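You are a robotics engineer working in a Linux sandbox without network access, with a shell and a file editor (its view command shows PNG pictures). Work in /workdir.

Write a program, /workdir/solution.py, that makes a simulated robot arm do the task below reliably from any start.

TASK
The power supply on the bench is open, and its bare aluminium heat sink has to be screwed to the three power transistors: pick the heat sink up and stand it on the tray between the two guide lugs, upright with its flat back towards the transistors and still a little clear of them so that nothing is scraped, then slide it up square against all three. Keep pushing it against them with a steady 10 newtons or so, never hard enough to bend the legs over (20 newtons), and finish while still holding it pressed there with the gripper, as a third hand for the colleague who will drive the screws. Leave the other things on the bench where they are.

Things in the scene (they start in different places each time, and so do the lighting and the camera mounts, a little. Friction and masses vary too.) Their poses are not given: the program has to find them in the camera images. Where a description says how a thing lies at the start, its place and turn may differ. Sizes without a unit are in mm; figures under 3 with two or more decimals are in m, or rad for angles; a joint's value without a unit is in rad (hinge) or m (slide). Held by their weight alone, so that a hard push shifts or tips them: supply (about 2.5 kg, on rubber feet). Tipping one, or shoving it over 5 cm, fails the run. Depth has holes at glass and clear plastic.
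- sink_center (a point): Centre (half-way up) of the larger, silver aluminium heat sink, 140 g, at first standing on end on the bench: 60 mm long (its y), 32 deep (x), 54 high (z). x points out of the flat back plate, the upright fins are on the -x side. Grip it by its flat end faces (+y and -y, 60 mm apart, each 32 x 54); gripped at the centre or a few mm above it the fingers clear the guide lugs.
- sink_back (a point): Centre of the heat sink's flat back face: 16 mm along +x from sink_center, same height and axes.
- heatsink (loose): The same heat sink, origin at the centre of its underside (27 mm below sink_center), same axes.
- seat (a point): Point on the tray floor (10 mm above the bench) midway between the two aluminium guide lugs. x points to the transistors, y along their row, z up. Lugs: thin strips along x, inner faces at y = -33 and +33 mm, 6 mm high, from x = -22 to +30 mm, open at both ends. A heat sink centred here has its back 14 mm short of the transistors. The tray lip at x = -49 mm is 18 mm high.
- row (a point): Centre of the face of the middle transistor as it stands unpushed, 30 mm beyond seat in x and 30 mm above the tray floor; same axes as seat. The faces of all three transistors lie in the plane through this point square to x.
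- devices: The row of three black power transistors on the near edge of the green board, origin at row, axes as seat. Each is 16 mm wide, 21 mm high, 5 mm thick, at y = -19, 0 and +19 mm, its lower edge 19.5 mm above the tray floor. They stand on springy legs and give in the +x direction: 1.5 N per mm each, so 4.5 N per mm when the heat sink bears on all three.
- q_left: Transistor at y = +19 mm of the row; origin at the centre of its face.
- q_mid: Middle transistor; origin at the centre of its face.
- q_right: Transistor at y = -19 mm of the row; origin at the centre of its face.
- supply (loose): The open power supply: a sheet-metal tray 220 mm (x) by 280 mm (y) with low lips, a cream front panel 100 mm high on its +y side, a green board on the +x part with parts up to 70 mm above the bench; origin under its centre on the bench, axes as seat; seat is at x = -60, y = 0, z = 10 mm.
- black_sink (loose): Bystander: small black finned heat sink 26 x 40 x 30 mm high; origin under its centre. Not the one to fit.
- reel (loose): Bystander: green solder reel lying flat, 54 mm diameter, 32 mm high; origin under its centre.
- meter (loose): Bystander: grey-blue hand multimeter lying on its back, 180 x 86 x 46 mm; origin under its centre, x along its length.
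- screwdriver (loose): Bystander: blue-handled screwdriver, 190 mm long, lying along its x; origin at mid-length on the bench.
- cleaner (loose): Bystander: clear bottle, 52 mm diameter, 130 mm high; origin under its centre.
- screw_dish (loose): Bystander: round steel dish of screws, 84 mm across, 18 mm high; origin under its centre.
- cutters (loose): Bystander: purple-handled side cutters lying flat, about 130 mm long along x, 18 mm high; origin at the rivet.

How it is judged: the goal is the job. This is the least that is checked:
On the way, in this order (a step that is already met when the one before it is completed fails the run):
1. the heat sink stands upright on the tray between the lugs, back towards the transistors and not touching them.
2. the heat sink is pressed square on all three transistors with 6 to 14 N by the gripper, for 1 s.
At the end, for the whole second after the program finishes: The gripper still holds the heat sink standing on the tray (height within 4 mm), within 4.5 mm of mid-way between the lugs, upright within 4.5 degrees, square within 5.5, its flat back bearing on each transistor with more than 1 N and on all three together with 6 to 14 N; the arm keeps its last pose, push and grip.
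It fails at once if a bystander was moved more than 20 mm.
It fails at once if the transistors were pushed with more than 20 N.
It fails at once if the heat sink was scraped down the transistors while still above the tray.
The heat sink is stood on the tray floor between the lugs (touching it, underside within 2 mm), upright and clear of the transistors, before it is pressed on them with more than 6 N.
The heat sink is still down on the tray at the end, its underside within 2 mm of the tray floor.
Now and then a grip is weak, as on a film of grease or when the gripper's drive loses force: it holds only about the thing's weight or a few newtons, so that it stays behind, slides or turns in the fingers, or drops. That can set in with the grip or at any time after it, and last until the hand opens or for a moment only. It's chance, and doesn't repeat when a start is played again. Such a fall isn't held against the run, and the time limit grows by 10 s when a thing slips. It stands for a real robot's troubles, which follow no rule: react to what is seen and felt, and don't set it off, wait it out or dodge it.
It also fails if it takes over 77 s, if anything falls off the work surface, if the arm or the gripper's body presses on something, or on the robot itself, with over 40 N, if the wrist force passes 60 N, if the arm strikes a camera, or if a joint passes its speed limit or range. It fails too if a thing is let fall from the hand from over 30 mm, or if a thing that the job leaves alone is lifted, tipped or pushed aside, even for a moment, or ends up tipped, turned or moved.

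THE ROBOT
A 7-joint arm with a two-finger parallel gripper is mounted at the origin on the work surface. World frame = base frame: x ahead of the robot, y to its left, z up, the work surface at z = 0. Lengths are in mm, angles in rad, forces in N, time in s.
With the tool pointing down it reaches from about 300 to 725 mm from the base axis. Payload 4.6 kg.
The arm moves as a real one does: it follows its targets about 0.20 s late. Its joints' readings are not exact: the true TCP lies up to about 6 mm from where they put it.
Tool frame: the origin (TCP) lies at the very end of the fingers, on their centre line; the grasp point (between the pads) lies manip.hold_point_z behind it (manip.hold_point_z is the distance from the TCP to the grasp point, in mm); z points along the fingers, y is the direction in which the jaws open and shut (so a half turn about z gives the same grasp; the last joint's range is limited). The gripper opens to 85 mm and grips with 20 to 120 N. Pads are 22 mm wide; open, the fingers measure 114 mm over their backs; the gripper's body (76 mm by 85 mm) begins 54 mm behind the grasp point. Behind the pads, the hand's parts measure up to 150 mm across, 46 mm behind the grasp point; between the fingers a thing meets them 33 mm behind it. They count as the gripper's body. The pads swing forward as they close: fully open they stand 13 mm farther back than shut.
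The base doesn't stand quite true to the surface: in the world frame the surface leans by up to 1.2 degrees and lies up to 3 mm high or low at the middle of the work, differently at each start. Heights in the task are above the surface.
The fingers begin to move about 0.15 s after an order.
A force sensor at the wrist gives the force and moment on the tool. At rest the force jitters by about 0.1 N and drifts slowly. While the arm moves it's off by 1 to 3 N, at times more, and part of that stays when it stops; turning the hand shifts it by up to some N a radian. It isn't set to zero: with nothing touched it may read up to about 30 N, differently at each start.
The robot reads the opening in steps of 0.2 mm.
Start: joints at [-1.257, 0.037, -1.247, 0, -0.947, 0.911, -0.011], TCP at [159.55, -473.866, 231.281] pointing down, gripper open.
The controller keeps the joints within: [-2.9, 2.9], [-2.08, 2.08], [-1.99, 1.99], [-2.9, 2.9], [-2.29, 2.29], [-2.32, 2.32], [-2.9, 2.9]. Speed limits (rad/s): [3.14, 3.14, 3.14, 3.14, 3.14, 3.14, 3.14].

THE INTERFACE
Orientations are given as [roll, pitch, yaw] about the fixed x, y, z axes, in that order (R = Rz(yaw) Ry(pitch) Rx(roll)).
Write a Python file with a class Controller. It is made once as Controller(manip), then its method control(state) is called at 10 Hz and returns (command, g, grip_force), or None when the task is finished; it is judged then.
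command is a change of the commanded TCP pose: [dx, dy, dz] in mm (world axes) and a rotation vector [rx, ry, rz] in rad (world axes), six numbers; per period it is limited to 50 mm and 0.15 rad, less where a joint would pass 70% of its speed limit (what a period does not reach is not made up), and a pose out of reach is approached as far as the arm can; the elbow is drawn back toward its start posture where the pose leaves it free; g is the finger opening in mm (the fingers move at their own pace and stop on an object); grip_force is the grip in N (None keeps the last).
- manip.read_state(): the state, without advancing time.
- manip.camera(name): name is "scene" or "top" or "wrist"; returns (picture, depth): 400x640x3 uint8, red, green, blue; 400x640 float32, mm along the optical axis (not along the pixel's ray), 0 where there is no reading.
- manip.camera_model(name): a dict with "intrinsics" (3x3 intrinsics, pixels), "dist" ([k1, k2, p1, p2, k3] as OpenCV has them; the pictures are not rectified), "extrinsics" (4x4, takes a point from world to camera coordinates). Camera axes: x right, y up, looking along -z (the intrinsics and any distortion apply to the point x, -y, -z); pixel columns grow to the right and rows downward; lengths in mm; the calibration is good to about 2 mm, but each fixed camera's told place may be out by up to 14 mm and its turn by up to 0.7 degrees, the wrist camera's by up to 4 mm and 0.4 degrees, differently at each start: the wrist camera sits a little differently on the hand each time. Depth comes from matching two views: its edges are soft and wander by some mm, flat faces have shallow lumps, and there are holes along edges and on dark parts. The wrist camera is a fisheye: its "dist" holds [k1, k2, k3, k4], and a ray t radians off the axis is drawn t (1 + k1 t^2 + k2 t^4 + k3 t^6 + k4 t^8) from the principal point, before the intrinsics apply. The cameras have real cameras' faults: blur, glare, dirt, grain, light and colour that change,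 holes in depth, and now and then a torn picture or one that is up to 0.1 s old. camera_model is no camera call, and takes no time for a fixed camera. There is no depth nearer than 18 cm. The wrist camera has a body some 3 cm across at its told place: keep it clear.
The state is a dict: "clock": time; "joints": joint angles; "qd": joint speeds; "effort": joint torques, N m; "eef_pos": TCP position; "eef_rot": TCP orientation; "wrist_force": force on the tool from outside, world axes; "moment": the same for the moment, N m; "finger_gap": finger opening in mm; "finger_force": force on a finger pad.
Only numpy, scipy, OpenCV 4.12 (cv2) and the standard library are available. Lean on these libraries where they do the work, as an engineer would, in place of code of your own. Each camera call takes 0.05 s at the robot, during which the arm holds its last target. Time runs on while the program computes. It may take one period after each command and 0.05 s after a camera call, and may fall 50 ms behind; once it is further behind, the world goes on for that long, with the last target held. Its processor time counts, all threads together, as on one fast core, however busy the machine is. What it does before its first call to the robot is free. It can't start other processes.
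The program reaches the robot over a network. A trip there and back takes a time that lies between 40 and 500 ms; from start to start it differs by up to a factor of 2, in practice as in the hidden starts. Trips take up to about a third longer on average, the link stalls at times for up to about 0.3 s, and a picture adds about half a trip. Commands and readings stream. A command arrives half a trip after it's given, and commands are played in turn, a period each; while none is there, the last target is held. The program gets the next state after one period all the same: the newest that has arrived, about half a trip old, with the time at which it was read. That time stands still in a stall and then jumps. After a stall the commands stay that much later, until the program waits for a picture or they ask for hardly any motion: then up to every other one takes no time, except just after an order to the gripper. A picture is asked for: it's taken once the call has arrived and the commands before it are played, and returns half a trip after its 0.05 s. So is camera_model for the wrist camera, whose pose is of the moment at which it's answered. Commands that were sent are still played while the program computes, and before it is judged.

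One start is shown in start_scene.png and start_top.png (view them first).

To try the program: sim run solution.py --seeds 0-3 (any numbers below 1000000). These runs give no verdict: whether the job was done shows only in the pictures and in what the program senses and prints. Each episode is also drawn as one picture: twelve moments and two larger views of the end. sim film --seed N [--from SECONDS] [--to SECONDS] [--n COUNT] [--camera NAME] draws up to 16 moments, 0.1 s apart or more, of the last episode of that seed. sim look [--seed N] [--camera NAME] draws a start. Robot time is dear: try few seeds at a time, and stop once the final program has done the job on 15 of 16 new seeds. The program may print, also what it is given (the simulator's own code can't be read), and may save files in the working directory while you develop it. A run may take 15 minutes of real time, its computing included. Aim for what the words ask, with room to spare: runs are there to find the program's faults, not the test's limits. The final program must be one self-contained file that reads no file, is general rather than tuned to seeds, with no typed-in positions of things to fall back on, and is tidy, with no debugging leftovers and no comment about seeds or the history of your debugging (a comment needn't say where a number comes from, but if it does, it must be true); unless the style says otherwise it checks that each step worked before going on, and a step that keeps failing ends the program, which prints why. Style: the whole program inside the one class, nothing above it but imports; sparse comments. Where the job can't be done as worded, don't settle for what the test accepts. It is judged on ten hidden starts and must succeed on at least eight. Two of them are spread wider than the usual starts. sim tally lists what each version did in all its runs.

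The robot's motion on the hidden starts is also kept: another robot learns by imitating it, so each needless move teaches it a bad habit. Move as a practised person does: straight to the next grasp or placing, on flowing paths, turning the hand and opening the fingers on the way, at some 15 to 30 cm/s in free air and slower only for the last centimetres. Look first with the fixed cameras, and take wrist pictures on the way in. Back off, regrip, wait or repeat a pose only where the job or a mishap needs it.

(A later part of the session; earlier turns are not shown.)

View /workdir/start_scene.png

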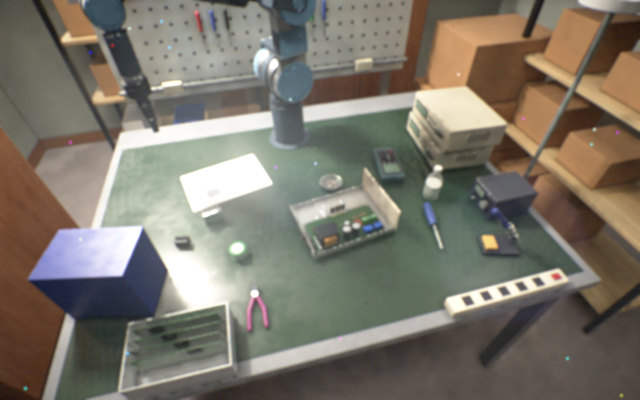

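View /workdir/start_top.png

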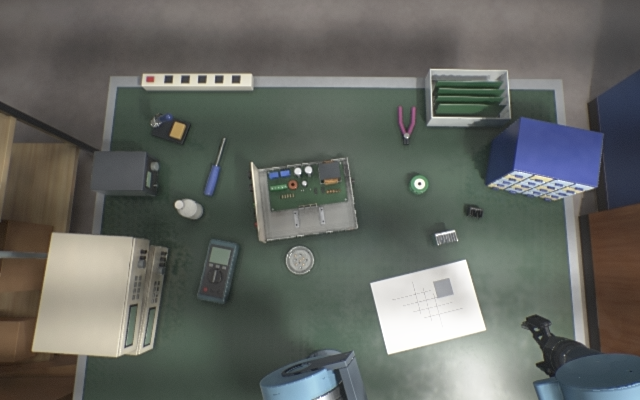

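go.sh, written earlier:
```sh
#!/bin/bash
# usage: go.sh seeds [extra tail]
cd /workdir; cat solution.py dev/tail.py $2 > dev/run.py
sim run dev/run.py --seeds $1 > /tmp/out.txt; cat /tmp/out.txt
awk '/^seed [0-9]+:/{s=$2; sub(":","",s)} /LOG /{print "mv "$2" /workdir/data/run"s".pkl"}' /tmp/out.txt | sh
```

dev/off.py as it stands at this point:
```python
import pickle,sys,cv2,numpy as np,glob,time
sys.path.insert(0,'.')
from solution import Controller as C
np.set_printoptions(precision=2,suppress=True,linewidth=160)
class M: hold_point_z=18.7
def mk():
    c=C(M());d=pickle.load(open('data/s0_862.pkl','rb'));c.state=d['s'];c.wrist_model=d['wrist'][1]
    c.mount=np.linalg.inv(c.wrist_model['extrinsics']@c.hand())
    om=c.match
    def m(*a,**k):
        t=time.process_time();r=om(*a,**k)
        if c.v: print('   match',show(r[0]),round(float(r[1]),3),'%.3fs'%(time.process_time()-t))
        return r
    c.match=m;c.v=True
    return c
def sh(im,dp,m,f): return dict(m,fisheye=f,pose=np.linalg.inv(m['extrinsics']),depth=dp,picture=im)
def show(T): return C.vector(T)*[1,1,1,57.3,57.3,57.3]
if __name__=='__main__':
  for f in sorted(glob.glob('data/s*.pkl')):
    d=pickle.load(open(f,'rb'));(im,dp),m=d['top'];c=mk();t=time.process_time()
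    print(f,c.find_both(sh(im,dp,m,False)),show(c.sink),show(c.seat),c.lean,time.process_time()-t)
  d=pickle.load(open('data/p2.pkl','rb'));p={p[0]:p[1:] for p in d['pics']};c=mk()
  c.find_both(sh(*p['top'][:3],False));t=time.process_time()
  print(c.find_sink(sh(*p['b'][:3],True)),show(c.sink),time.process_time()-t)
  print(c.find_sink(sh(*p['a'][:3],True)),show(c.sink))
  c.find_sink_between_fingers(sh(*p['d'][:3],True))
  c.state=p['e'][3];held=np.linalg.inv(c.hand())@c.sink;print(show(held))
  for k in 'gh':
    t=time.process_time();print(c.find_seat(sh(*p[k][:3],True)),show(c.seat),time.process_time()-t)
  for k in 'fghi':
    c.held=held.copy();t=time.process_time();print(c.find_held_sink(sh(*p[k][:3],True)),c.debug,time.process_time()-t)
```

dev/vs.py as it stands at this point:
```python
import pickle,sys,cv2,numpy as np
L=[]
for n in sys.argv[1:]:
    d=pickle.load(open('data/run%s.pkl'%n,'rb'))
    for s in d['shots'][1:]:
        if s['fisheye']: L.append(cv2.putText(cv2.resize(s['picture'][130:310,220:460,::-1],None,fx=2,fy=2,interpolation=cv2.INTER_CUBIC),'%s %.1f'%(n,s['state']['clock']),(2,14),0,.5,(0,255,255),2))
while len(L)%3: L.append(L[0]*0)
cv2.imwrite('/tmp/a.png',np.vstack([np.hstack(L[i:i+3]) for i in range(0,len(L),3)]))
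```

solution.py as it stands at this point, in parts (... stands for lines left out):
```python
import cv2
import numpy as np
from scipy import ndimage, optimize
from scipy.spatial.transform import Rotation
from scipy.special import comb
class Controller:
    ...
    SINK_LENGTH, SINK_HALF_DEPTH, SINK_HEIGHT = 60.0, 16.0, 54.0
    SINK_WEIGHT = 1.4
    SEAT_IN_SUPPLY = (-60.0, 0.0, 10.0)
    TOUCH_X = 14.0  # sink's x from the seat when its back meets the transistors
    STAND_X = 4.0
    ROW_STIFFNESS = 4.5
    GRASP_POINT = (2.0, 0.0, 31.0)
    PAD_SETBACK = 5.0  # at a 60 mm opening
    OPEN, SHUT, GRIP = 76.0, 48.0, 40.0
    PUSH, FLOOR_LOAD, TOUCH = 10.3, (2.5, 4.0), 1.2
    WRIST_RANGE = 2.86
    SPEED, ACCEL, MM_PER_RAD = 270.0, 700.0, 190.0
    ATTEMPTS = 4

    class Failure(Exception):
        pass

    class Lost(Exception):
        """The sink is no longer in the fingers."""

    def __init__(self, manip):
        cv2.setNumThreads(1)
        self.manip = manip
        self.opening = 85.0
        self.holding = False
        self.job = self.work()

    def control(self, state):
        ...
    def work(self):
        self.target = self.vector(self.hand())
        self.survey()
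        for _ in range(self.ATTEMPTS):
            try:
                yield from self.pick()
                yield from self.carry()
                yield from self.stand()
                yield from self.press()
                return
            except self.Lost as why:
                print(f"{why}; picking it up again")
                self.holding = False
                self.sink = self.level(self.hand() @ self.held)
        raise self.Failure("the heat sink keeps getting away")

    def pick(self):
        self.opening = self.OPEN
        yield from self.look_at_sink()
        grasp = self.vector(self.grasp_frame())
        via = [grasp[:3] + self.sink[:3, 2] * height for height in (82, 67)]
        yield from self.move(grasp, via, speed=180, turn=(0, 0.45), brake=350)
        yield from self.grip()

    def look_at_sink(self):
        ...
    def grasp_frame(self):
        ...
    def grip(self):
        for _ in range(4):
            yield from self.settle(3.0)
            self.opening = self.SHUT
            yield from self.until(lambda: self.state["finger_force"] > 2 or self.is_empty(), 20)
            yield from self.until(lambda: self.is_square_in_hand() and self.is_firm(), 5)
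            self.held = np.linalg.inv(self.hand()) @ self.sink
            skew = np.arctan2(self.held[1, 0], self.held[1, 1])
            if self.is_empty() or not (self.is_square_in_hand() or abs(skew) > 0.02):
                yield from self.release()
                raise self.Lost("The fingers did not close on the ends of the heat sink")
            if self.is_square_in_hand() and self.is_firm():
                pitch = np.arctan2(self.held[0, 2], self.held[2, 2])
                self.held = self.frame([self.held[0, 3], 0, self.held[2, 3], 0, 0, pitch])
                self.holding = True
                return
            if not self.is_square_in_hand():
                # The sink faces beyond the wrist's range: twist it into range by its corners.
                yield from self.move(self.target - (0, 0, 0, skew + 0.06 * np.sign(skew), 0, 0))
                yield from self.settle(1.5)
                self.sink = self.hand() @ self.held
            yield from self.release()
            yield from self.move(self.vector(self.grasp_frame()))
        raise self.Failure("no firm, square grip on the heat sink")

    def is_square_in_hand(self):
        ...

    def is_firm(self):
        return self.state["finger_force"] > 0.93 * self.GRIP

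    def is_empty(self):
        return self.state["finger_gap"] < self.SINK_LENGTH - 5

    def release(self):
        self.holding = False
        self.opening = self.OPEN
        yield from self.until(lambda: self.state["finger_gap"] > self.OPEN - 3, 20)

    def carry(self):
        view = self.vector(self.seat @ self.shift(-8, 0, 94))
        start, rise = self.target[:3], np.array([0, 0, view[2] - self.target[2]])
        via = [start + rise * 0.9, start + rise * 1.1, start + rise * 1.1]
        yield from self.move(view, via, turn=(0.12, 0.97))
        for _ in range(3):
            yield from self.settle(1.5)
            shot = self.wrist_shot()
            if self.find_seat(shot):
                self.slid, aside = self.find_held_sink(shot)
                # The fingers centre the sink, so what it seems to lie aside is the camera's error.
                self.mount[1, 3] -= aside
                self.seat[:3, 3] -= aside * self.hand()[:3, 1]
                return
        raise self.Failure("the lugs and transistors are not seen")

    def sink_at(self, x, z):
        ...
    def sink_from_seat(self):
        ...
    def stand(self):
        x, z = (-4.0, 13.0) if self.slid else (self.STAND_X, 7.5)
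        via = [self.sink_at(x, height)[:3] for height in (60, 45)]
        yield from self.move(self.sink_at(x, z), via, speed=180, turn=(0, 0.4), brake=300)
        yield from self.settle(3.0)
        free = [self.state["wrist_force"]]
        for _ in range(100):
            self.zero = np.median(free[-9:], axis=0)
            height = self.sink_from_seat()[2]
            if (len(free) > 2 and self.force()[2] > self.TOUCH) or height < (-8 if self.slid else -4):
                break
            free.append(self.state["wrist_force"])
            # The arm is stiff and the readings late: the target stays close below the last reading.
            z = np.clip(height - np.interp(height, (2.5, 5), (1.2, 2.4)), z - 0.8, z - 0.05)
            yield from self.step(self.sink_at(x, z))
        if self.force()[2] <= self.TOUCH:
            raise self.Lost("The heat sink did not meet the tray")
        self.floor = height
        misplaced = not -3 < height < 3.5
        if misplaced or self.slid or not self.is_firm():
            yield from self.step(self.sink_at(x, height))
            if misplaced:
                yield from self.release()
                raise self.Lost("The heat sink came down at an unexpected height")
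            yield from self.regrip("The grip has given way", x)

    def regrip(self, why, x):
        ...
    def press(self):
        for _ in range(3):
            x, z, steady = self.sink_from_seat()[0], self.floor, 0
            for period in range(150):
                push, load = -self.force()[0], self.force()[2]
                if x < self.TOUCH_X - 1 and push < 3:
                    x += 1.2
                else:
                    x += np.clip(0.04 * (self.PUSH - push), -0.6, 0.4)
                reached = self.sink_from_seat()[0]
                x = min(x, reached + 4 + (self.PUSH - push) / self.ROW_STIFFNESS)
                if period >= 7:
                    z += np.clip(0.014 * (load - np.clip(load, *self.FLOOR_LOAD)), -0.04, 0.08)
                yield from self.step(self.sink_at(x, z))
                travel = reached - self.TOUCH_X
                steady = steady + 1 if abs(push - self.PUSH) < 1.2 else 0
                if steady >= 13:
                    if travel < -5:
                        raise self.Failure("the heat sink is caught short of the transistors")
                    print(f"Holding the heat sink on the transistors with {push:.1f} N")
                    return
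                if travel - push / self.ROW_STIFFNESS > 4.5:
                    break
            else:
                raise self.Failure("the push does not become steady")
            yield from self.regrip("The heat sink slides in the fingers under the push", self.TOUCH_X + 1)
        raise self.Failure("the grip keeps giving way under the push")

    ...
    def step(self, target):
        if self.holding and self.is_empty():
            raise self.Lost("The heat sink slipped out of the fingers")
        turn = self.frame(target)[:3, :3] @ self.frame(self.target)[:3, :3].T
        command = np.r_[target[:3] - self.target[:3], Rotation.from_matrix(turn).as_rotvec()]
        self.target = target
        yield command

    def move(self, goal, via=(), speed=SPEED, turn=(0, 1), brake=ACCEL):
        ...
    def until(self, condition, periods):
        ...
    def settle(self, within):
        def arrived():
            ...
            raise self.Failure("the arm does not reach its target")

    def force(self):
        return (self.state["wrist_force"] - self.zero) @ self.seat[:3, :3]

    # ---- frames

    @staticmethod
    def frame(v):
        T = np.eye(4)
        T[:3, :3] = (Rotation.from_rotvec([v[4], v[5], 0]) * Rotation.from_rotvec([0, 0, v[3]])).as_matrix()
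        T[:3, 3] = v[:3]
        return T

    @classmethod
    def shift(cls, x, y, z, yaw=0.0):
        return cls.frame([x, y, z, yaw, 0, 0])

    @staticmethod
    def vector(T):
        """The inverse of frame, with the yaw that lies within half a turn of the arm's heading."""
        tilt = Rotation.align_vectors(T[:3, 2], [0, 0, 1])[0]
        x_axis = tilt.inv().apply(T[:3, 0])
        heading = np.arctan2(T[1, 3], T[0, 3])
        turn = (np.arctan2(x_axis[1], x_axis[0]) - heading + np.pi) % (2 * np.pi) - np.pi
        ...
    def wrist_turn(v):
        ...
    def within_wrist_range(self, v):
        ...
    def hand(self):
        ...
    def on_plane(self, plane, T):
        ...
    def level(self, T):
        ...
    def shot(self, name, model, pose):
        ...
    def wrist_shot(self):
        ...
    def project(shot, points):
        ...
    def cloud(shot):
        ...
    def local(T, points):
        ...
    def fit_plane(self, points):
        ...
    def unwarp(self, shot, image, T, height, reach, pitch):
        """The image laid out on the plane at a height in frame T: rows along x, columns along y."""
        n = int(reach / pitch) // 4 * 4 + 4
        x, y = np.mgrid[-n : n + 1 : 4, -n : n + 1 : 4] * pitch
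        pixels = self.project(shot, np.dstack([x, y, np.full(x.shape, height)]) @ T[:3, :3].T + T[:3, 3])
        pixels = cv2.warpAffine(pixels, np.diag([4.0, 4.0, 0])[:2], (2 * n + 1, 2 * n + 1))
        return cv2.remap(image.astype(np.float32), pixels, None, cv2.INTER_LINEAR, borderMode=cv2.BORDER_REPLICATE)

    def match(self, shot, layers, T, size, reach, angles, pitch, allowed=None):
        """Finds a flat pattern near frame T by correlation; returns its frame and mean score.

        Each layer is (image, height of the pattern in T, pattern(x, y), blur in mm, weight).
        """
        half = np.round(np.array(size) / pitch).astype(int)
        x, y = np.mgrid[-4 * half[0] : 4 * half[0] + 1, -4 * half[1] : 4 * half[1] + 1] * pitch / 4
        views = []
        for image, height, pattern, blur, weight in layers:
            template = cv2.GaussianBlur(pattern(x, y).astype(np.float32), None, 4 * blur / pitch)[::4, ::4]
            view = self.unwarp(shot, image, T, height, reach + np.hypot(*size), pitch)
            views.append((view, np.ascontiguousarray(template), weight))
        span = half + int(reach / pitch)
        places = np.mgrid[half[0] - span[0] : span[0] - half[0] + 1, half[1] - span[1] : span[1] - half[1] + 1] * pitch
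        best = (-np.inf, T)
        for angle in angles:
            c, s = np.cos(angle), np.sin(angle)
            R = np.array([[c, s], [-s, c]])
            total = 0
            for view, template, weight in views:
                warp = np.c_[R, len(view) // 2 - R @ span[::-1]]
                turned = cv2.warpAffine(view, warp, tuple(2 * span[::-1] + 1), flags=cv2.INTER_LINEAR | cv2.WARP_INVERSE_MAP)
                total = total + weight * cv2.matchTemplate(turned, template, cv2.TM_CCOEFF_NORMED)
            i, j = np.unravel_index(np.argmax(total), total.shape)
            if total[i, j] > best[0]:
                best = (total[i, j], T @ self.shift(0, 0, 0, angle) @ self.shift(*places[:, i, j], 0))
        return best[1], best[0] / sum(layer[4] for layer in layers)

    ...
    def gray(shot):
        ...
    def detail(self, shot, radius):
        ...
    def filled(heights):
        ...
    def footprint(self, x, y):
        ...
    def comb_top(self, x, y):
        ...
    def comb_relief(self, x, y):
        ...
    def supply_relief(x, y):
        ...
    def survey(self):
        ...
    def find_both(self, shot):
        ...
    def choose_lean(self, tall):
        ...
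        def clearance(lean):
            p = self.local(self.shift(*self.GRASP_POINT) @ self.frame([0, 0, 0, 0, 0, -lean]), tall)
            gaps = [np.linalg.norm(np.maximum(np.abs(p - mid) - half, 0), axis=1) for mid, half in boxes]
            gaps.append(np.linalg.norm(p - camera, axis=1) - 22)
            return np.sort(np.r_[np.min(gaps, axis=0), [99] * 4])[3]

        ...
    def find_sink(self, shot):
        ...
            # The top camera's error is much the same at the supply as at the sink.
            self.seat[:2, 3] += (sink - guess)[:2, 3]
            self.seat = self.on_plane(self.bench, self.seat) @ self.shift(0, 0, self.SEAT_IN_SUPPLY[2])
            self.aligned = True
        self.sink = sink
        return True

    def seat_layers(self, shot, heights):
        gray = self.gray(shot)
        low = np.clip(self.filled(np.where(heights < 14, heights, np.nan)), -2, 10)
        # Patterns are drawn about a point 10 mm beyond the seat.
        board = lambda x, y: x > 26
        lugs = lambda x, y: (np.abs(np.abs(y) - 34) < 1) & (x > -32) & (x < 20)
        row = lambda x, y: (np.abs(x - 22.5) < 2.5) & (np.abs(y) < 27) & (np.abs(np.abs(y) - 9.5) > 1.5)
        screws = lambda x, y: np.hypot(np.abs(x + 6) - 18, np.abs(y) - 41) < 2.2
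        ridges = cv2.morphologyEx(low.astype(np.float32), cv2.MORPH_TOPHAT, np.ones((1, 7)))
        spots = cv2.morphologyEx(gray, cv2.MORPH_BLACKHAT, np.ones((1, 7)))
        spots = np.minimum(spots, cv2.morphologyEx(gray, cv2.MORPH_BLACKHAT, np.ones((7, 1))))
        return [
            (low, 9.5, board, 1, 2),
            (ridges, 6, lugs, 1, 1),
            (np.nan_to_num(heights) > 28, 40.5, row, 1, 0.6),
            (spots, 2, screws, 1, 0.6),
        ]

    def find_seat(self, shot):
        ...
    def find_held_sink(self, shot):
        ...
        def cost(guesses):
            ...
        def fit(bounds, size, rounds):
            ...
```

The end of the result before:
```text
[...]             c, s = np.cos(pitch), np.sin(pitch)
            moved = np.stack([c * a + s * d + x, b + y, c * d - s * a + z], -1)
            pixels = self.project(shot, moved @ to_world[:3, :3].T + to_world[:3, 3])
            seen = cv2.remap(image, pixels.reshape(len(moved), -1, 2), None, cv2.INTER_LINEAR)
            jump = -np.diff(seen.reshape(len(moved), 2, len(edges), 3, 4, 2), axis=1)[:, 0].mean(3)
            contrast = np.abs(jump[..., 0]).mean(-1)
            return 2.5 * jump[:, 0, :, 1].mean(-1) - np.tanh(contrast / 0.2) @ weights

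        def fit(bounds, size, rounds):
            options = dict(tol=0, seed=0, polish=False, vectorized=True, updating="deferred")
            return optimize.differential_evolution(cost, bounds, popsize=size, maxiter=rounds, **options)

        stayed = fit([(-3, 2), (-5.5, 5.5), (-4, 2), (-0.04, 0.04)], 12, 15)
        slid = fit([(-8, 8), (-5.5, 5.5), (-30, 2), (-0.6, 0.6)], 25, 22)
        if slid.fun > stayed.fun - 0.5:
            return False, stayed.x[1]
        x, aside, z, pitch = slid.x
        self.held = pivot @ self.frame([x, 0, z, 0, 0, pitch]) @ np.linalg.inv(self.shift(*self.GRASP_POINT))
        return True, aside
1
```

```bash
cd /workdir; python3 - <<'E'
s=open('solution.py').read()
def R(a,b):
    global s
    assert a in s,a
    s=s.replace(a,b)
def B(a,b,new):
    global s
    i=s.index(a);j=s.index(b,i);s=s[:i]+new+s[j:]
R('''        """The sink is no longer in the fingers."""''','''        """The sink has to be found and picked up again."""''')
R('''    class Failure(Exception):
        pass''','''    class Failure(Exception):
        """The job cannot go on."""''')
R('''        self.opening = 85.0
''','''        self.opening = self.OPEN
''')
R('''        self.target = self.vector(self.hand())
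        self.survey()''','''        self.target = np.r_[self.state["eef_pos"], self.state["eef_rot"][2], 0, 0]
        self.survey()''')
R('''                self.holding = False
                self.sink = self.level(self.hand() @ self.held)
''','''                self.sink = self.level(self.hand() @ self.held)
                self.holding = False
                if not self.is_empty():
                    yield from self.release()
''')
R('''                yield from self.release()
                raise self.Lost("The fingers''','''                raise self.Lost("The fingers''')
R('''                yield from self.release()
                raise self.Lost("The heat sink came''','''                raise self.Lost("The heat sink came''')
R('''        via = [grasp[:3] + self.sink''','''        if abs(self.wrist_turn(grasp)) > self.WRIST_RANGE + 0.05:
            self.opening = self.WIDE
        via = [grasp[:3] + self.sink''')
R("OPEN, SHUT, GRIP = 76.0, 48.0, 40.0","WIDE, OPEN, SHUT, GRIP = 83.0, 76.0, 48.0, 40.0")
R("0.93 * self.GRIP","0.9 * self.GRIP")
R('''    def release(self):''','''    def check_held(self):
        if self.holding and self.is_empty():
            raise self.Lost("The heat sink slipped out of the fingers")

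    def release(self):''')
R('''target):
        if self.holding and self.is_empty():
            raise self.Lost("The heat sink slipped out of the fingers")
''','''target):
        self.check_held()
''')
R('''            shot = self.wrist_shot()
''','''            shot = self.wrist_shot()
            self.check_held()
''')
B("    @staticmethod\n    def vector(T)","    @staticmethod\n    def wrist_turn",'''    def vector(self, T):
        """The inverse of frame, with the yaw that lies within half a turn of the arm's heading."""
        tilt = Rotation.align_vectors(T[:3, 2], [0, 0, 1])[0]
        x_axis = tilt.inv().apply(T[:3, 0])
        # A yaw close to the half turn stays on the side to which the wrist is already turned.
        middle = np.arctan2(T[1, 3], T[0, 3]) + np.clip(self.wrist_turn(self.target), -0.08, 0.08)
        turn = (np.arctan2(x_axis[1], x_axis[0]) - middle + np.pi) % (2 * np.pi) - np.pi
        return np.r_[T[:3, 3], middle + turn, tilt.as_rotvec()[:2]]

''')
R(", pitch, allowed=None)",", pitch)")
R('''        span = half + int(reach / pitch)
        places = np.mgrid[half[0] - span[0] : span[0] - half[0] + 1, half[1] - span[1] : span[1] - half[1] + 1] * pitch
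''','''        steps = int(reach / pitch)
        span = (half + steps)[::-1]
''')
R('''                warp = np.c_[R, len(view) // 2 - R @ span[::-1]]
                turned = cv2.warpAffine(view, warp, tuple(2 * span[::-1] + 1), flags=cv2.INTER_LINEAR | cv2.WARP_INVERSE_MAP)
''','''                warp = np.c_[R, len(view) // 2 - R @ span]
                turned = cv2.warpAffine(view, warp, tuple(2 * span + 1), flags=cv2.INTER_LINEAR | cv2.WARP_INVERSE_MAP)
''')
R('''                best = (total[i, j], T @ self.shift(0, 0, 0, angle) @ self.shift(*places[:, i, j], 0))''','''                offset = self.shift((i - steps) * pitch, (j - steps) * pitch, 0)
                best = (total[i, j], T @ self.shift(0, 0, 0, angle) @ offset)''')
R('''        # Patterns are drawn about a point 10 mm beyond the seat.
        board = lambda x, y: x > 26
        lugs = lambda x, y: (np.abs(np.abs(y) - 34) < 1) & (x > -32) & (x < 20)
        row = lambda x, y: (np.abs(x - 22.5) < 2.5) & (np.abs(y) < 27) & (np.abs(np.abs(y) - 9.5) > 1.5)
        screws = lambda x, y: np.hypot(np.abs(x + 6) - 18, np.abs(y) - 41) < 2.2
''','')
R('''            (low, 9.5, board, 1, 2),
            (ridges, 6, lugs, 1, 1),
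            (np.nan_to_num(heights) > 28, 40.5, row, 1, 0.6),
            (spots, 2, screws, 1, 0.6),
''','''            (low, 9.5, lambda x, y: x > 26, 1, 2),
            (ridges, 6, lambda x, y: (abs(abs(y) - 34) < 1) & (abs(x + 6) < 26), 1, 1),
            (tops, 40.5, lambda x, y: (abs(x - 22.5) < 2.5) & (abs(y) < 27) & (abs(abs(y) - 9.5) > 1.5), 1, 0.6),
            (spots, 2, lambda x, y: np.hypot(abs(x + 6) - 18, abs(y) - 41) < 2.2, 1, 0.6),
''')
R('''        ridges = cv2''','''        tops = np.nan_to_num(heights) > 28
        ridges = cv2''')
R('''    def seat_layers(self, shot, heights):
''','''    def seat_layers(self, shot, heights):
        """Board edge, lugs, transistor tops and lug screws, about a point 10 mm beyond the seat."""
''')
R('''            return np.sort(np.r_[np.min(gaps, axis=0), [99] * 4])[3]''','''            return np.sort(np.r_[np.min(gaps, axis=0), [99] * 4])[3]  # three stray points are let pass''')
R('''                x = min(x, reached + 4''','''                # However late the readings come, the target leads them by no more than a safe push.
                x = min(x, reached + 4''')
open('solution.py','w').write(s)
E
sed -i 's/return C.vector(T)/c=C(None);c.target=np.array([1.,0,0,0,0,0]);return c.vector(T)/; s/c=C(M());/c=C(M());c.target=np.array([1.,0,0,0,0,0]);/' dev/off.py
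dev/go.sh 100-105
```

```text
seed 100: ran (17.64 s, 0.47 s of it while the program computed)
  peaks (forces smoothed over 0.04 s; joint_speed as a share of its limit): {'wrist_N': 13.53, 'joint_speed': 0.32}
  printed:
    0.3 top [0.88, 0.87, 0.8, 0.37, 0.78] True [ 613.07 -339.51    0.84 -114.01] [610.72  10.39   8.05 -13.  ] 0.0
    3.4 sink [0.7, 0.69] True [ 616.39 -318.29   -5.14 -113.01    0.1     1.24] turn -86
    8.3 seat [0.78, 0.87, 0.79] True [-6.   -1.5  -1.26 -0.6 ]
    8.3 held [] (False, np.float64(0.4788827397231554))  [0. 0. 0.]
    12.0 stood [] floor 1.05 [-0.4  -0.25  2.68]
    Holding the heat sink on the transistors with 10.0 N
    16.2 pressed [] [16.57 -0.23  1.13] [-10.07   2.     4.15] gap 59.658
    LOG /workdir/data/r_22119850.pkl
seed 101: ran (17.79 s, 0.47 s of it while the program computed)
  peaks (forces smoothed over 0.04 s; joint_speed as a share of its limit): {'wrist_N': 16.55, 'joint_speed': 0.17}
  printed:
    0.3 top [0.85, 0.88, 0.82, 0.33, 0.81] True [ 505.71 -313.67    4.08  -16.  ] [514.49 110.04   8.94   2.5 ] 0.0
    3.0 sink [0.65, 0.69] True [ 503.82 -310.62   -1.98  -15.5    -0.36   -0.47] turn 16
    8.0 seat [0.76, 0.89, 0.77] True [-2.5  -1.2  -0.77  0.6 ]
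    8.0 held [] (False, np.float64(-0.24708894176195706))  [0. 0. 0.]
    11.7 stood [] floor 1.01 [-0.75 -0.28  3.78]
    Holding the heat sink on the transistors with 10.1 N
    16.4 pressed [] [15.67 -0.33  1.1 ] [-10.06   2.17   4.25] gap 59.658
    LOG /workdir/data/r_22119763.pkl
seed 102: ran (17.58 s, 0.48 s of it while the program computed)
  peaks (forces smoothed over 0.04 s; joint_speed as a share of its limit): {'wrist_N': 13.81, 'joint_speed': 0.25}
  printed:
    0.2 top [0.88, 0.87, 0.64, 0.33, 0.66] True [ 540.03 -313.85   -5.09   22.  ] [646.98  78.33  12.09  -5.5 ] 0.0
    3.0 sink [0.69, 0.69] True [ 527.98 -320.02  -12.68   22.      0.57    0.38] turn 53
    8.0 seat [0.77, 0.85, 0.77] True [-2.   -2.05  0.71 -0.3 ]
    8.0 held [] (False, np.float64(0.9056542269464517))  [0. 0. 0.]
    11.3 stood [] floor 0.98 [-0.54  0.03  3.64]
    Holding the heat sink on the transistors with 10.3 N
    16.1 pressed [] [17.01 -0.26  1.04] [-10.71   1.45   1.07] gap 59.658
    LOG /workdir/data/r_22119709.pkl
seed 103: ran (17.24 s, 0.51 s of it while the program computed)
  peaks (forces smoothed over 0.04 s; joint_speed as a share of its limit): {'wrist_N': 17.75, 'joint_speed': 0.35}
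  printed:
    0.2 top [0.89, 0.9, 0.81, 0.33, 0.79] True [ 450.43 -281.52   -4.03 -114.01] [433.   141.15  10.83  10.  ] 0.0
    3.0 sink [0.7, 0.71] True [ 443.56 -301.59   -7.35 -114.51    0.41    0.  ] turn -80
    8.3 seat [0.74, 0.85, 0.74] True [ 1.   -5.15 -2.41  0.3 ]
    8.3 held [] (False, np.float64(-1.7809741470218792))  [0. 0. 0.]
    11.6 stood [] floor 1.10 [-0.75  0.06  4.26]
    Holding the heat sink on the transistors with 10.3 N
    15.8 pressed [] [16.75 -0.3   1.18] [-10.03   0.27   3.33] gap 59.658
    LOG /workdir/data/r_22119951.pkl
seed 104: ran (17.24 s, 0.47 s of it while the program computed)
  peaks (forces smoothed over 0.04 s; joint_speed as a share of its limit): {'wrist_N': 12.94, 'joint_speed': 0.16}
  printed:
    0.2 top [0.89, 0.89, 0.77, 0.32, 0.74] True [ 558.61 -295.74   -4.08  -56.  ] [606.48 125.01   9.34 -10.5 ] 0.0
    3.1 sink [0.7, 0.71] True [ 567.37 -300.68   -7.47  -54.5     0.5     1.14] turn -27
    7.8 seat [0.79, 0.88, 0.79] True [-3.   -2.    0.67 -0.6 ]
    7.8 held [] (False, np.float64(0.8188371122404621))  [0. 0. 0.]
    11.3 stood [] floor 0.83 [-0.74 -0.33  3.07]
    Holding the heat sink on the transistors with 10.1 N
    15.8 pressed [] [16.19  0.27  0.89] [-9.94  1.81  4.29] gap 59.658
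    LOG /workdir/data/r_22143080.pkl
seed 105: ran (17.93 s, 0.48 s of it while the program computed)
  peaks (forces smoothed over 0.04 s; joint_speed as a share of its limit): {'wrist_N': 13.04, 'joint_speed': 0.21}
  printed:
    0.3 top [0.84, 0.86, 0.76, 0.35, 0.76] True [ 440.09 -479.84   -3.17  -88.01] [636.08 180.48  10.72  -0.5 ] 0.0
    2.7 sink [0.73, 0.74] True [ 424.36 -500.81    0.19  -87.01    0.13    0.9 ] turn -37
    8.8 seat [0.78, 0.91, 0.8] True [-5.5   0.9  -1.71  1.2 ]
    8.8 held [] (False, np.float64(-3.4665387655683224))  [0. 0. 0.]
    12.7 stood [] floor 0.91 [-0.8  -0.39  5.38]
    Holding the heat sink on the transistors with 10.5 N
    16.5 pressed [] [16.65 -0.29  0.95] [-10.42   0.52   3.17] gap 59.658
    LOG /workdir/data/r_22144394.pkl
seed 100 drawn, picture: /workdir/pics/film_29_100.png
seed 101 drawn, picture: /workdir/pics/film_29_101.png
seed 102 drawn, picture: /workdir/pics/film_29_102.png
seed 103 drawn, picture: /workdir/pics/film_29_103.png
seed 104 drawn, picture: /workdir/pics/film_29_104.png
seed 105 drawn, picture: /workdir/pics/film_29_105.png
6 run
```

```bash
cd /workdir; cat > dev/chk.py <<'E'
import pickle,sys,numpy as np
sys.path.insert(0,'.')
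from solution import Controller as C
for n in range(100,106):
    d=pickle.load(open(f'data/run{n}.pkl','rb'));c=C(None);r=[]
    for l in d['log']:
        if l['ph'].startswith('press'):
            c.state=l['s'];r.append(np.r_[(np.linalg.inv(l['seat'])@c.hand()@l['held'])[:3,3],(l['s']['wrist_force']-l['zero'])@l['seat'][:3,:3]])
    r=np.array(r);k=(r[:,0]>7)&(r[:,0]<12.5);p=(-r[:,3]>4)&(r[:,0]>13.5)
    print(n,'slide Fx %.1f Fy %.1f Fz %.1f'%tuple(r[k,3:].mean(0)),'| slope %.1f N/mm'%np.polyfit(r[p,0],-r[p,3],1)[0],'max push %.1f'%(-r[:,3]).max())
E
python3 dev/chk.py; sim film --seed 105 --from 9 --to 17.5 --n 6 --camera wrist
```

```text
100 slide Fx -1.8 Fy -0.0 Fz 9.1 | slope 4.2 N/mm max push 10.0
101 slide Fx -2.0 Fy 0.1 Fz 10.5 | slope 4.1 N/mm max push 10.4
102 slide Fx -1.8 Fy -0.1 Fz 9.2 | slope 4.7 N/mm max push 11.5
103 slide Fx -2.1 Fy -0.1 Fz 10.3 | slope 5.1 N/mm max push 10.4
104 slide Fx -1.8 Fy 0.2 Fz 9.2 | slope 4.3 N/mm max push 10.2
105 slide Fx -1.8 Fy -0.1 Fz 9.8 | slope 4.7 N/mm max push 10.7
picture: /workdir/pics/part_0_105.png
```

View /workdir/pics/part_0_105.png

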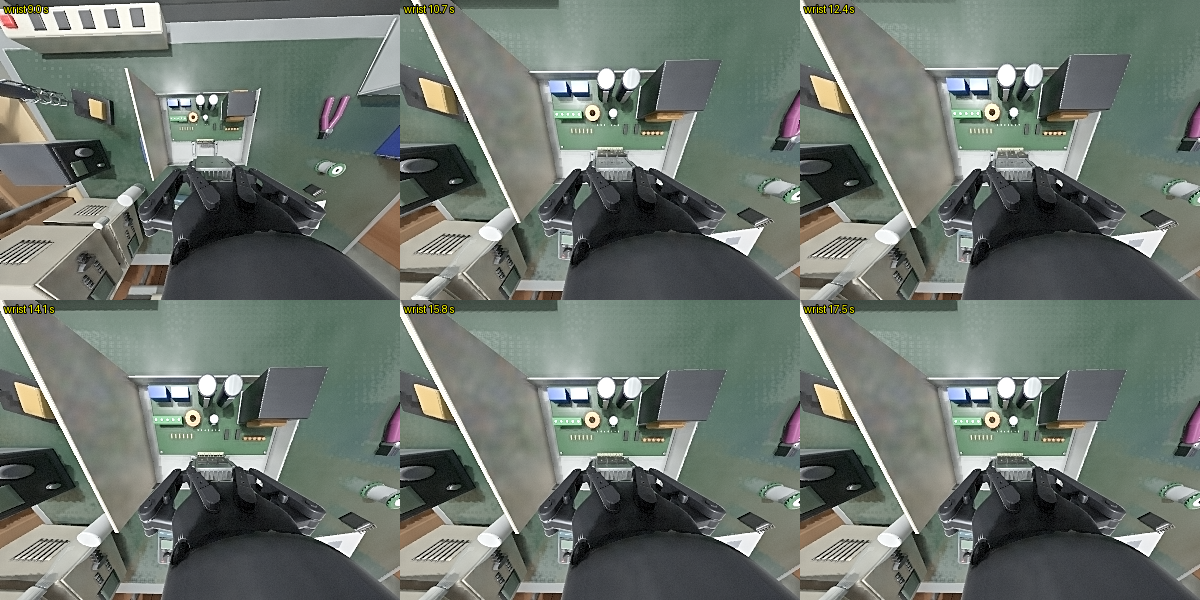

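```bash
cd /workdir; python3 - <<'E'
s=open('solution.py').read()
a="        self.floor = height\n"
assert a in s
s=s.replace(a,"        self.floor = height + 0.25\n")
open('solution.py','w').write(s)
E
sim run solution.py --seeds 200-207 | grep -v drawn
```

```text
seed 200: ran (19.06 s, 0.55 s of it while the program computed)
  peaks (forces smoothed over 0.04 s; joint_speed as a share of its limit): {'wrist_N': 15.69, 'joint_speed': 0.55}
  printed:
    Holding the heat sink on the transistors with 11.0 N
seed 201: ran (16.05 s, 0.55 s of it while the program computed)
  peaks (forces smoothed over 0.04 s; joint_speed as a share of its limit): {'wrist_N': 13.21, 'joint_speed': 0.23}
  printed:
    Holding the heat sink on the transistors with 10.6 N
seed 202: ran (17.52 s, 0.43 s of it while the program computed)
  peaks (forces smoothed over 0.04 s; joint_speed as a share of its limit): {'wrist_N': 13.43, 'joint_speed': 0.44}
  printed:
    Holding the heat sink on the transistors with 11.1 N
seed 203: ran (20.93 s, 0.51 s of it while the program computed)
  peaks (forces smoothed over 0.04 s; joint_speed as a share of its limit): {'wrist_N': 14.49, 'joint_speed': 0.56}
  printed:
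    Holding the heat sink on the transistors with 11.0 N
seed 204: ran (21.08 s, 0.53 s of it while the program computed)
  peaks (forces smoothed over 0.04 s; joint_speed as a share of its limit): {'wrist_N': 12.67, 'joint_speed': 0.28}
  printed:
    The heat sink slides in the fingers under the push; gripping it afresh
    Holding the heat sink on the transistors with 10.5 N
seed 205: ran (19.87 s, 0.48 s of it while the program computed)
  peaks (forces smoothed over 0.04 s; joint_speed as a share of its limit): {'wrist_N': 12.3, 'joint_speed': 0.3}
  printed:
    The heat sink slides in the fingers under the push; gripping it afresh
    Holding the heat sink on the transistors with 10.1 N
seed 206: ran (18.24 s, 0.51 s of it while the program computed)
  peaks (forces smoothed over 0.04 s; joint_speed as a share of its limit): {'wrist_N': 12.36, 'joint_speed': 0.54}
  printed:
    Holding the heat sink on the transistors with 10.7 N
seed 207: ran (18.03 s, 0.52 s of it while the program computed)
  peaks (forces smoothed over 0.04 s; joint_speed as a share of its limit): {'wrist_N': 14.84, 'joint_speed': 0.54}
  printed:
    Holding the heat sink on the transistors with 10.3 N
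8 run
```

```bash
cd /workdir; sim run solution.py --seeds 208-215 | grep -v drawn; sim tally | tail -3
```

```text
seed 208: ran (17.6 s, 0.53 s of it while the program computed)
  peaks (forces smoothed over 0.04 s; joint_speed as a share of its limit): {'wrist_N': 11.94, 'joint_speed': 0.18}
  printed:
    Holding the heat sink on the transistors with 10.6 N
seed 209: ran (21.43 s, 0.57 s of it while the program computed)
  peaks (forces smoothed over 0.04 s; joint_speed as a share of its limit): {'wrist_N': 11.77, 'joint_speed': 0.44}
  printed:
    Holding the heat sink on the transistors with 10.6 N
seed 210: ran (16.67 s, 0.54 s of it while the program computed)
  peaks (forces smoothed over 0.04 s; joint_speed as a share of its limit): {'wrist_N': 14.25, 'joint_speed': 0.21}
  printed:
    Holding the heat sink on the transistors with 10.5 N
seed 211: ran (16.86 s, 0.5 s of it while the program computed)
  peaks (forces smoothed over 0.04 s; joint_speed as a share of its limit): {'wrist_N': 12.31, 'joint_speed': 0.17}
  printed:
    Holding the heat sink on the transistors with 10.8 N
seed 212: ran (18.66 s, 0.48 s of it while the program computed)
  peaks (forces smoothed over 0.04 s; joint_speed as a share of its limit): {'wrist_N': 15.35, 'joint_speed': 0.27}
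  printed:
    Holding the heat sink on the transistors with 9.9 N
seed 213: ran (22.25 s, 0.5 s of it while the program computed)
  peaks (forces smoothed over 0.04 s; joint_speed as a share of its limit): {'wrist_N': 13.27, 'joint_speed': 0.5}
  printed:
    The heat sink slipped out of the fingers; picking it up again
    Holding the heat sink on the transistors with 10.4 N
seed 214: ran (18.12 s, 0.55 s of it while the program computed)
  peaks (forces smoothed over 0.04 s; joint_speed as a share of its limit): {'wrist_N': 14.27, 'joint_speed': 0.55}
  printed:
    Holding the heat sink on the transistors with 10.8 N
seed 215: ran (15.82 s, 0.53 s of it while the program computed)
  peaks (forces smoothed over 0.04 s; joint_speed as a share of its limit): {'wrist_N': 13.84, 'joint_speed': 0.31}
  printed:
    Holding the heat sink on the transistors with 11.0 N
8 run
version 13, dev/run.py: 1 runs, on seeds 7; peak wrist force 24 N, highest fall 0 mm, largest shift of a thing to be left alone 0 mm
version 14, dev/run.py: 6 runs, on seeds 100-105; peak wrist force 18 N, highest fall 0 mm, largest shift of a thing to be left alone 0 mm
version 15, solution.py as it stands: 16 runs, on seeds 200-215; peak wrist force 16 N, highest fall 0 mm, largest shift of a thing to be left alone 0 mm
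```

```bash
cd /workdir; python3 -c "
import cv2,glob,numpy as np
L=[cv2.putText(cv2.resize(cv2.imread(sorted(glob.glob(f'pics/film_*_{s}.png'))[-1])[850:970,245:385],None,fx=3,fy=3,interpolation=cv2.INTER_CUBIC),str(s),(4,20),0,.7,(0,255,255),2) for s in range(200,216)]
cv2.imwrite('/tmp/a.png',np.vstack([np.hstack(L[i:i+4]) for i in range(0,16,4)]))"; cp $(sim film --seed 213 --from 3 --to 13 --n 12 --camera wrist | awk '{print $2}') /tmp/b.png; cp $(sim film --seed 209 --from 2 --to 13 --n 12 --camera wrist | awk '{print $2}') /tmp/c.png; grep -n -i "seed\|debug" solution.py
```

View /tmp/a.png

View /tmp/b.png

View /tmp/c.png

```text
616:            options = dict(tol=0, seed=0, polish=False, vectorized=True, updating="deferred")
```

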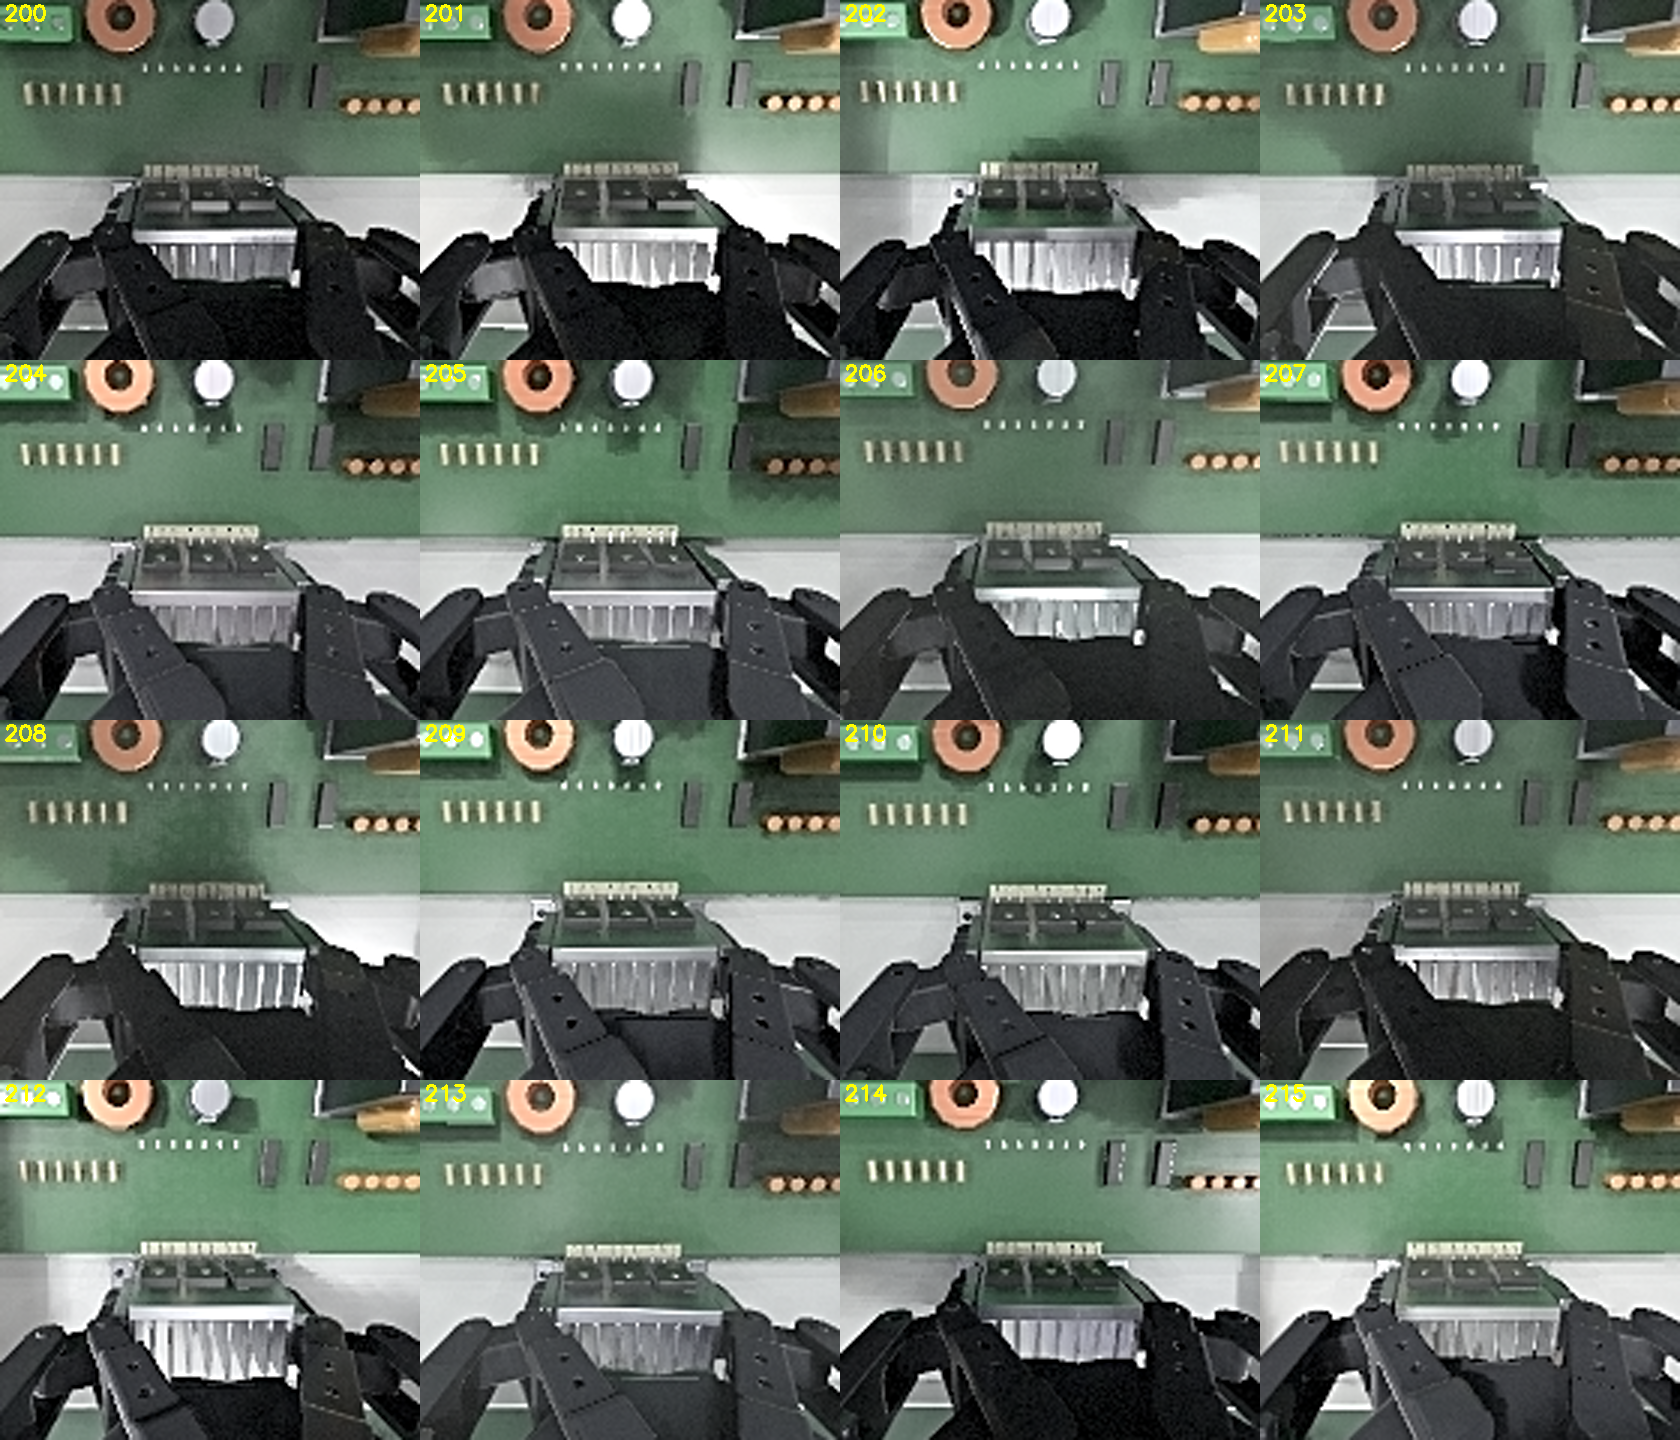

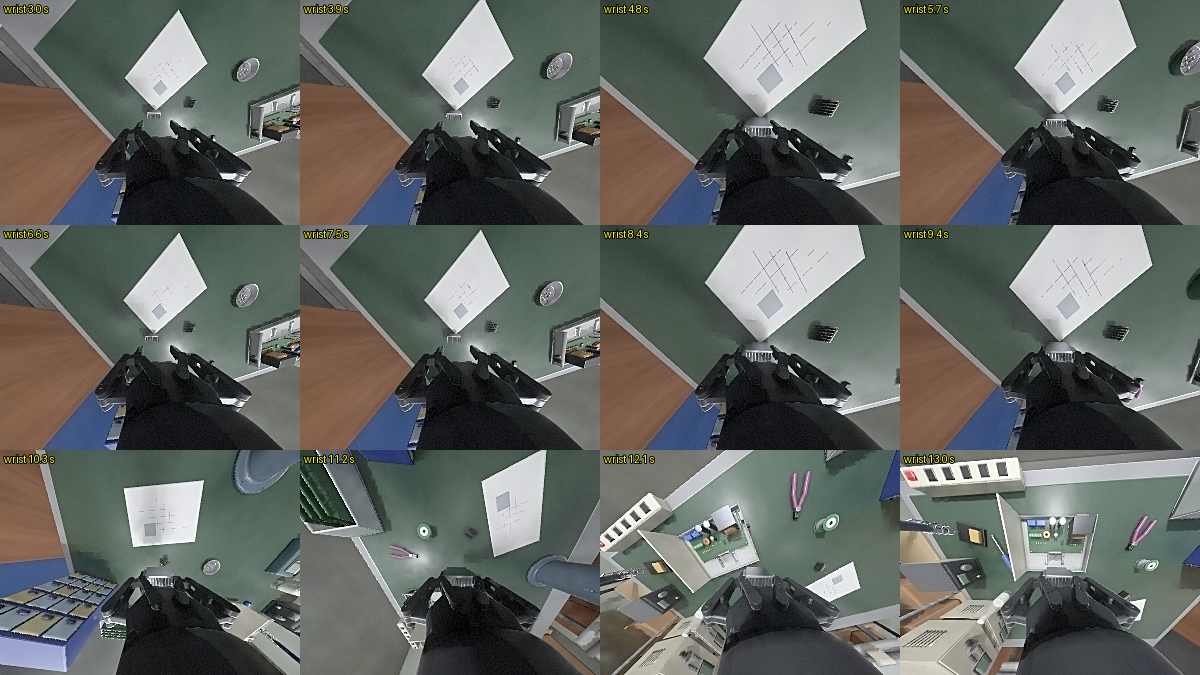

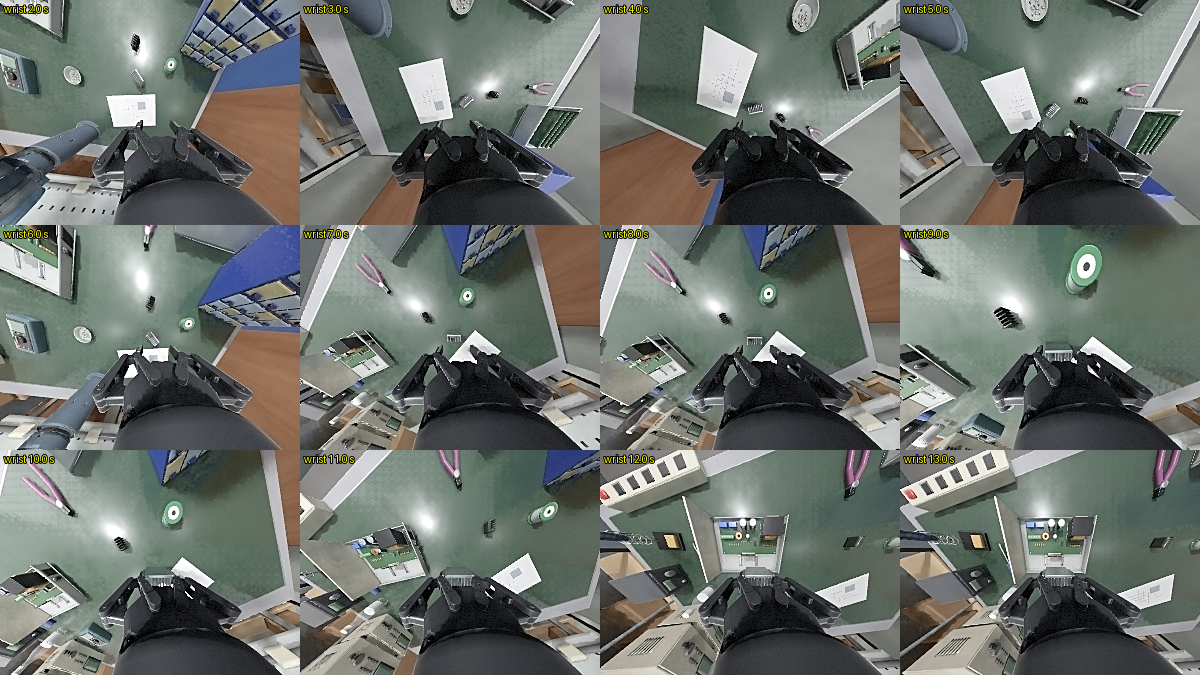

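```bash
cd /workdir; cp $(sim film --seed 203 --from 3 --to 10.5 --n 12 --camera wrist | awk '{print $2}') /tmp/c.png; rm -rf __pycache__; wc -l solution.py
```

View /tmp/c.png

```text
625 solution.py
```

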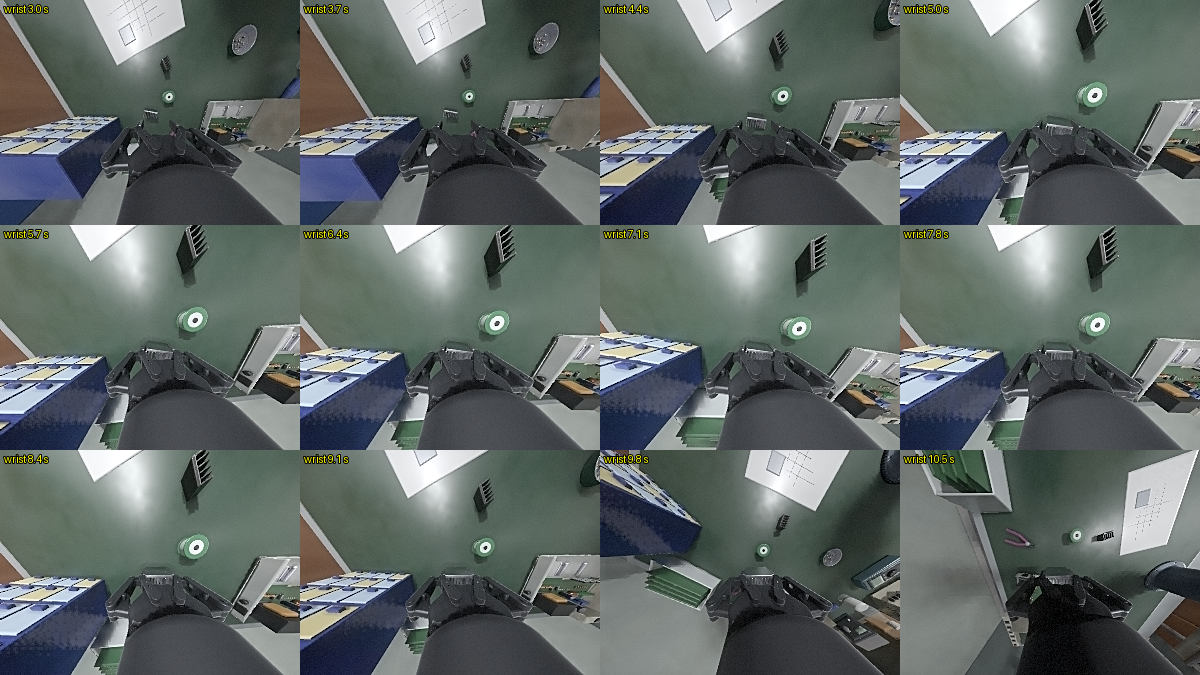

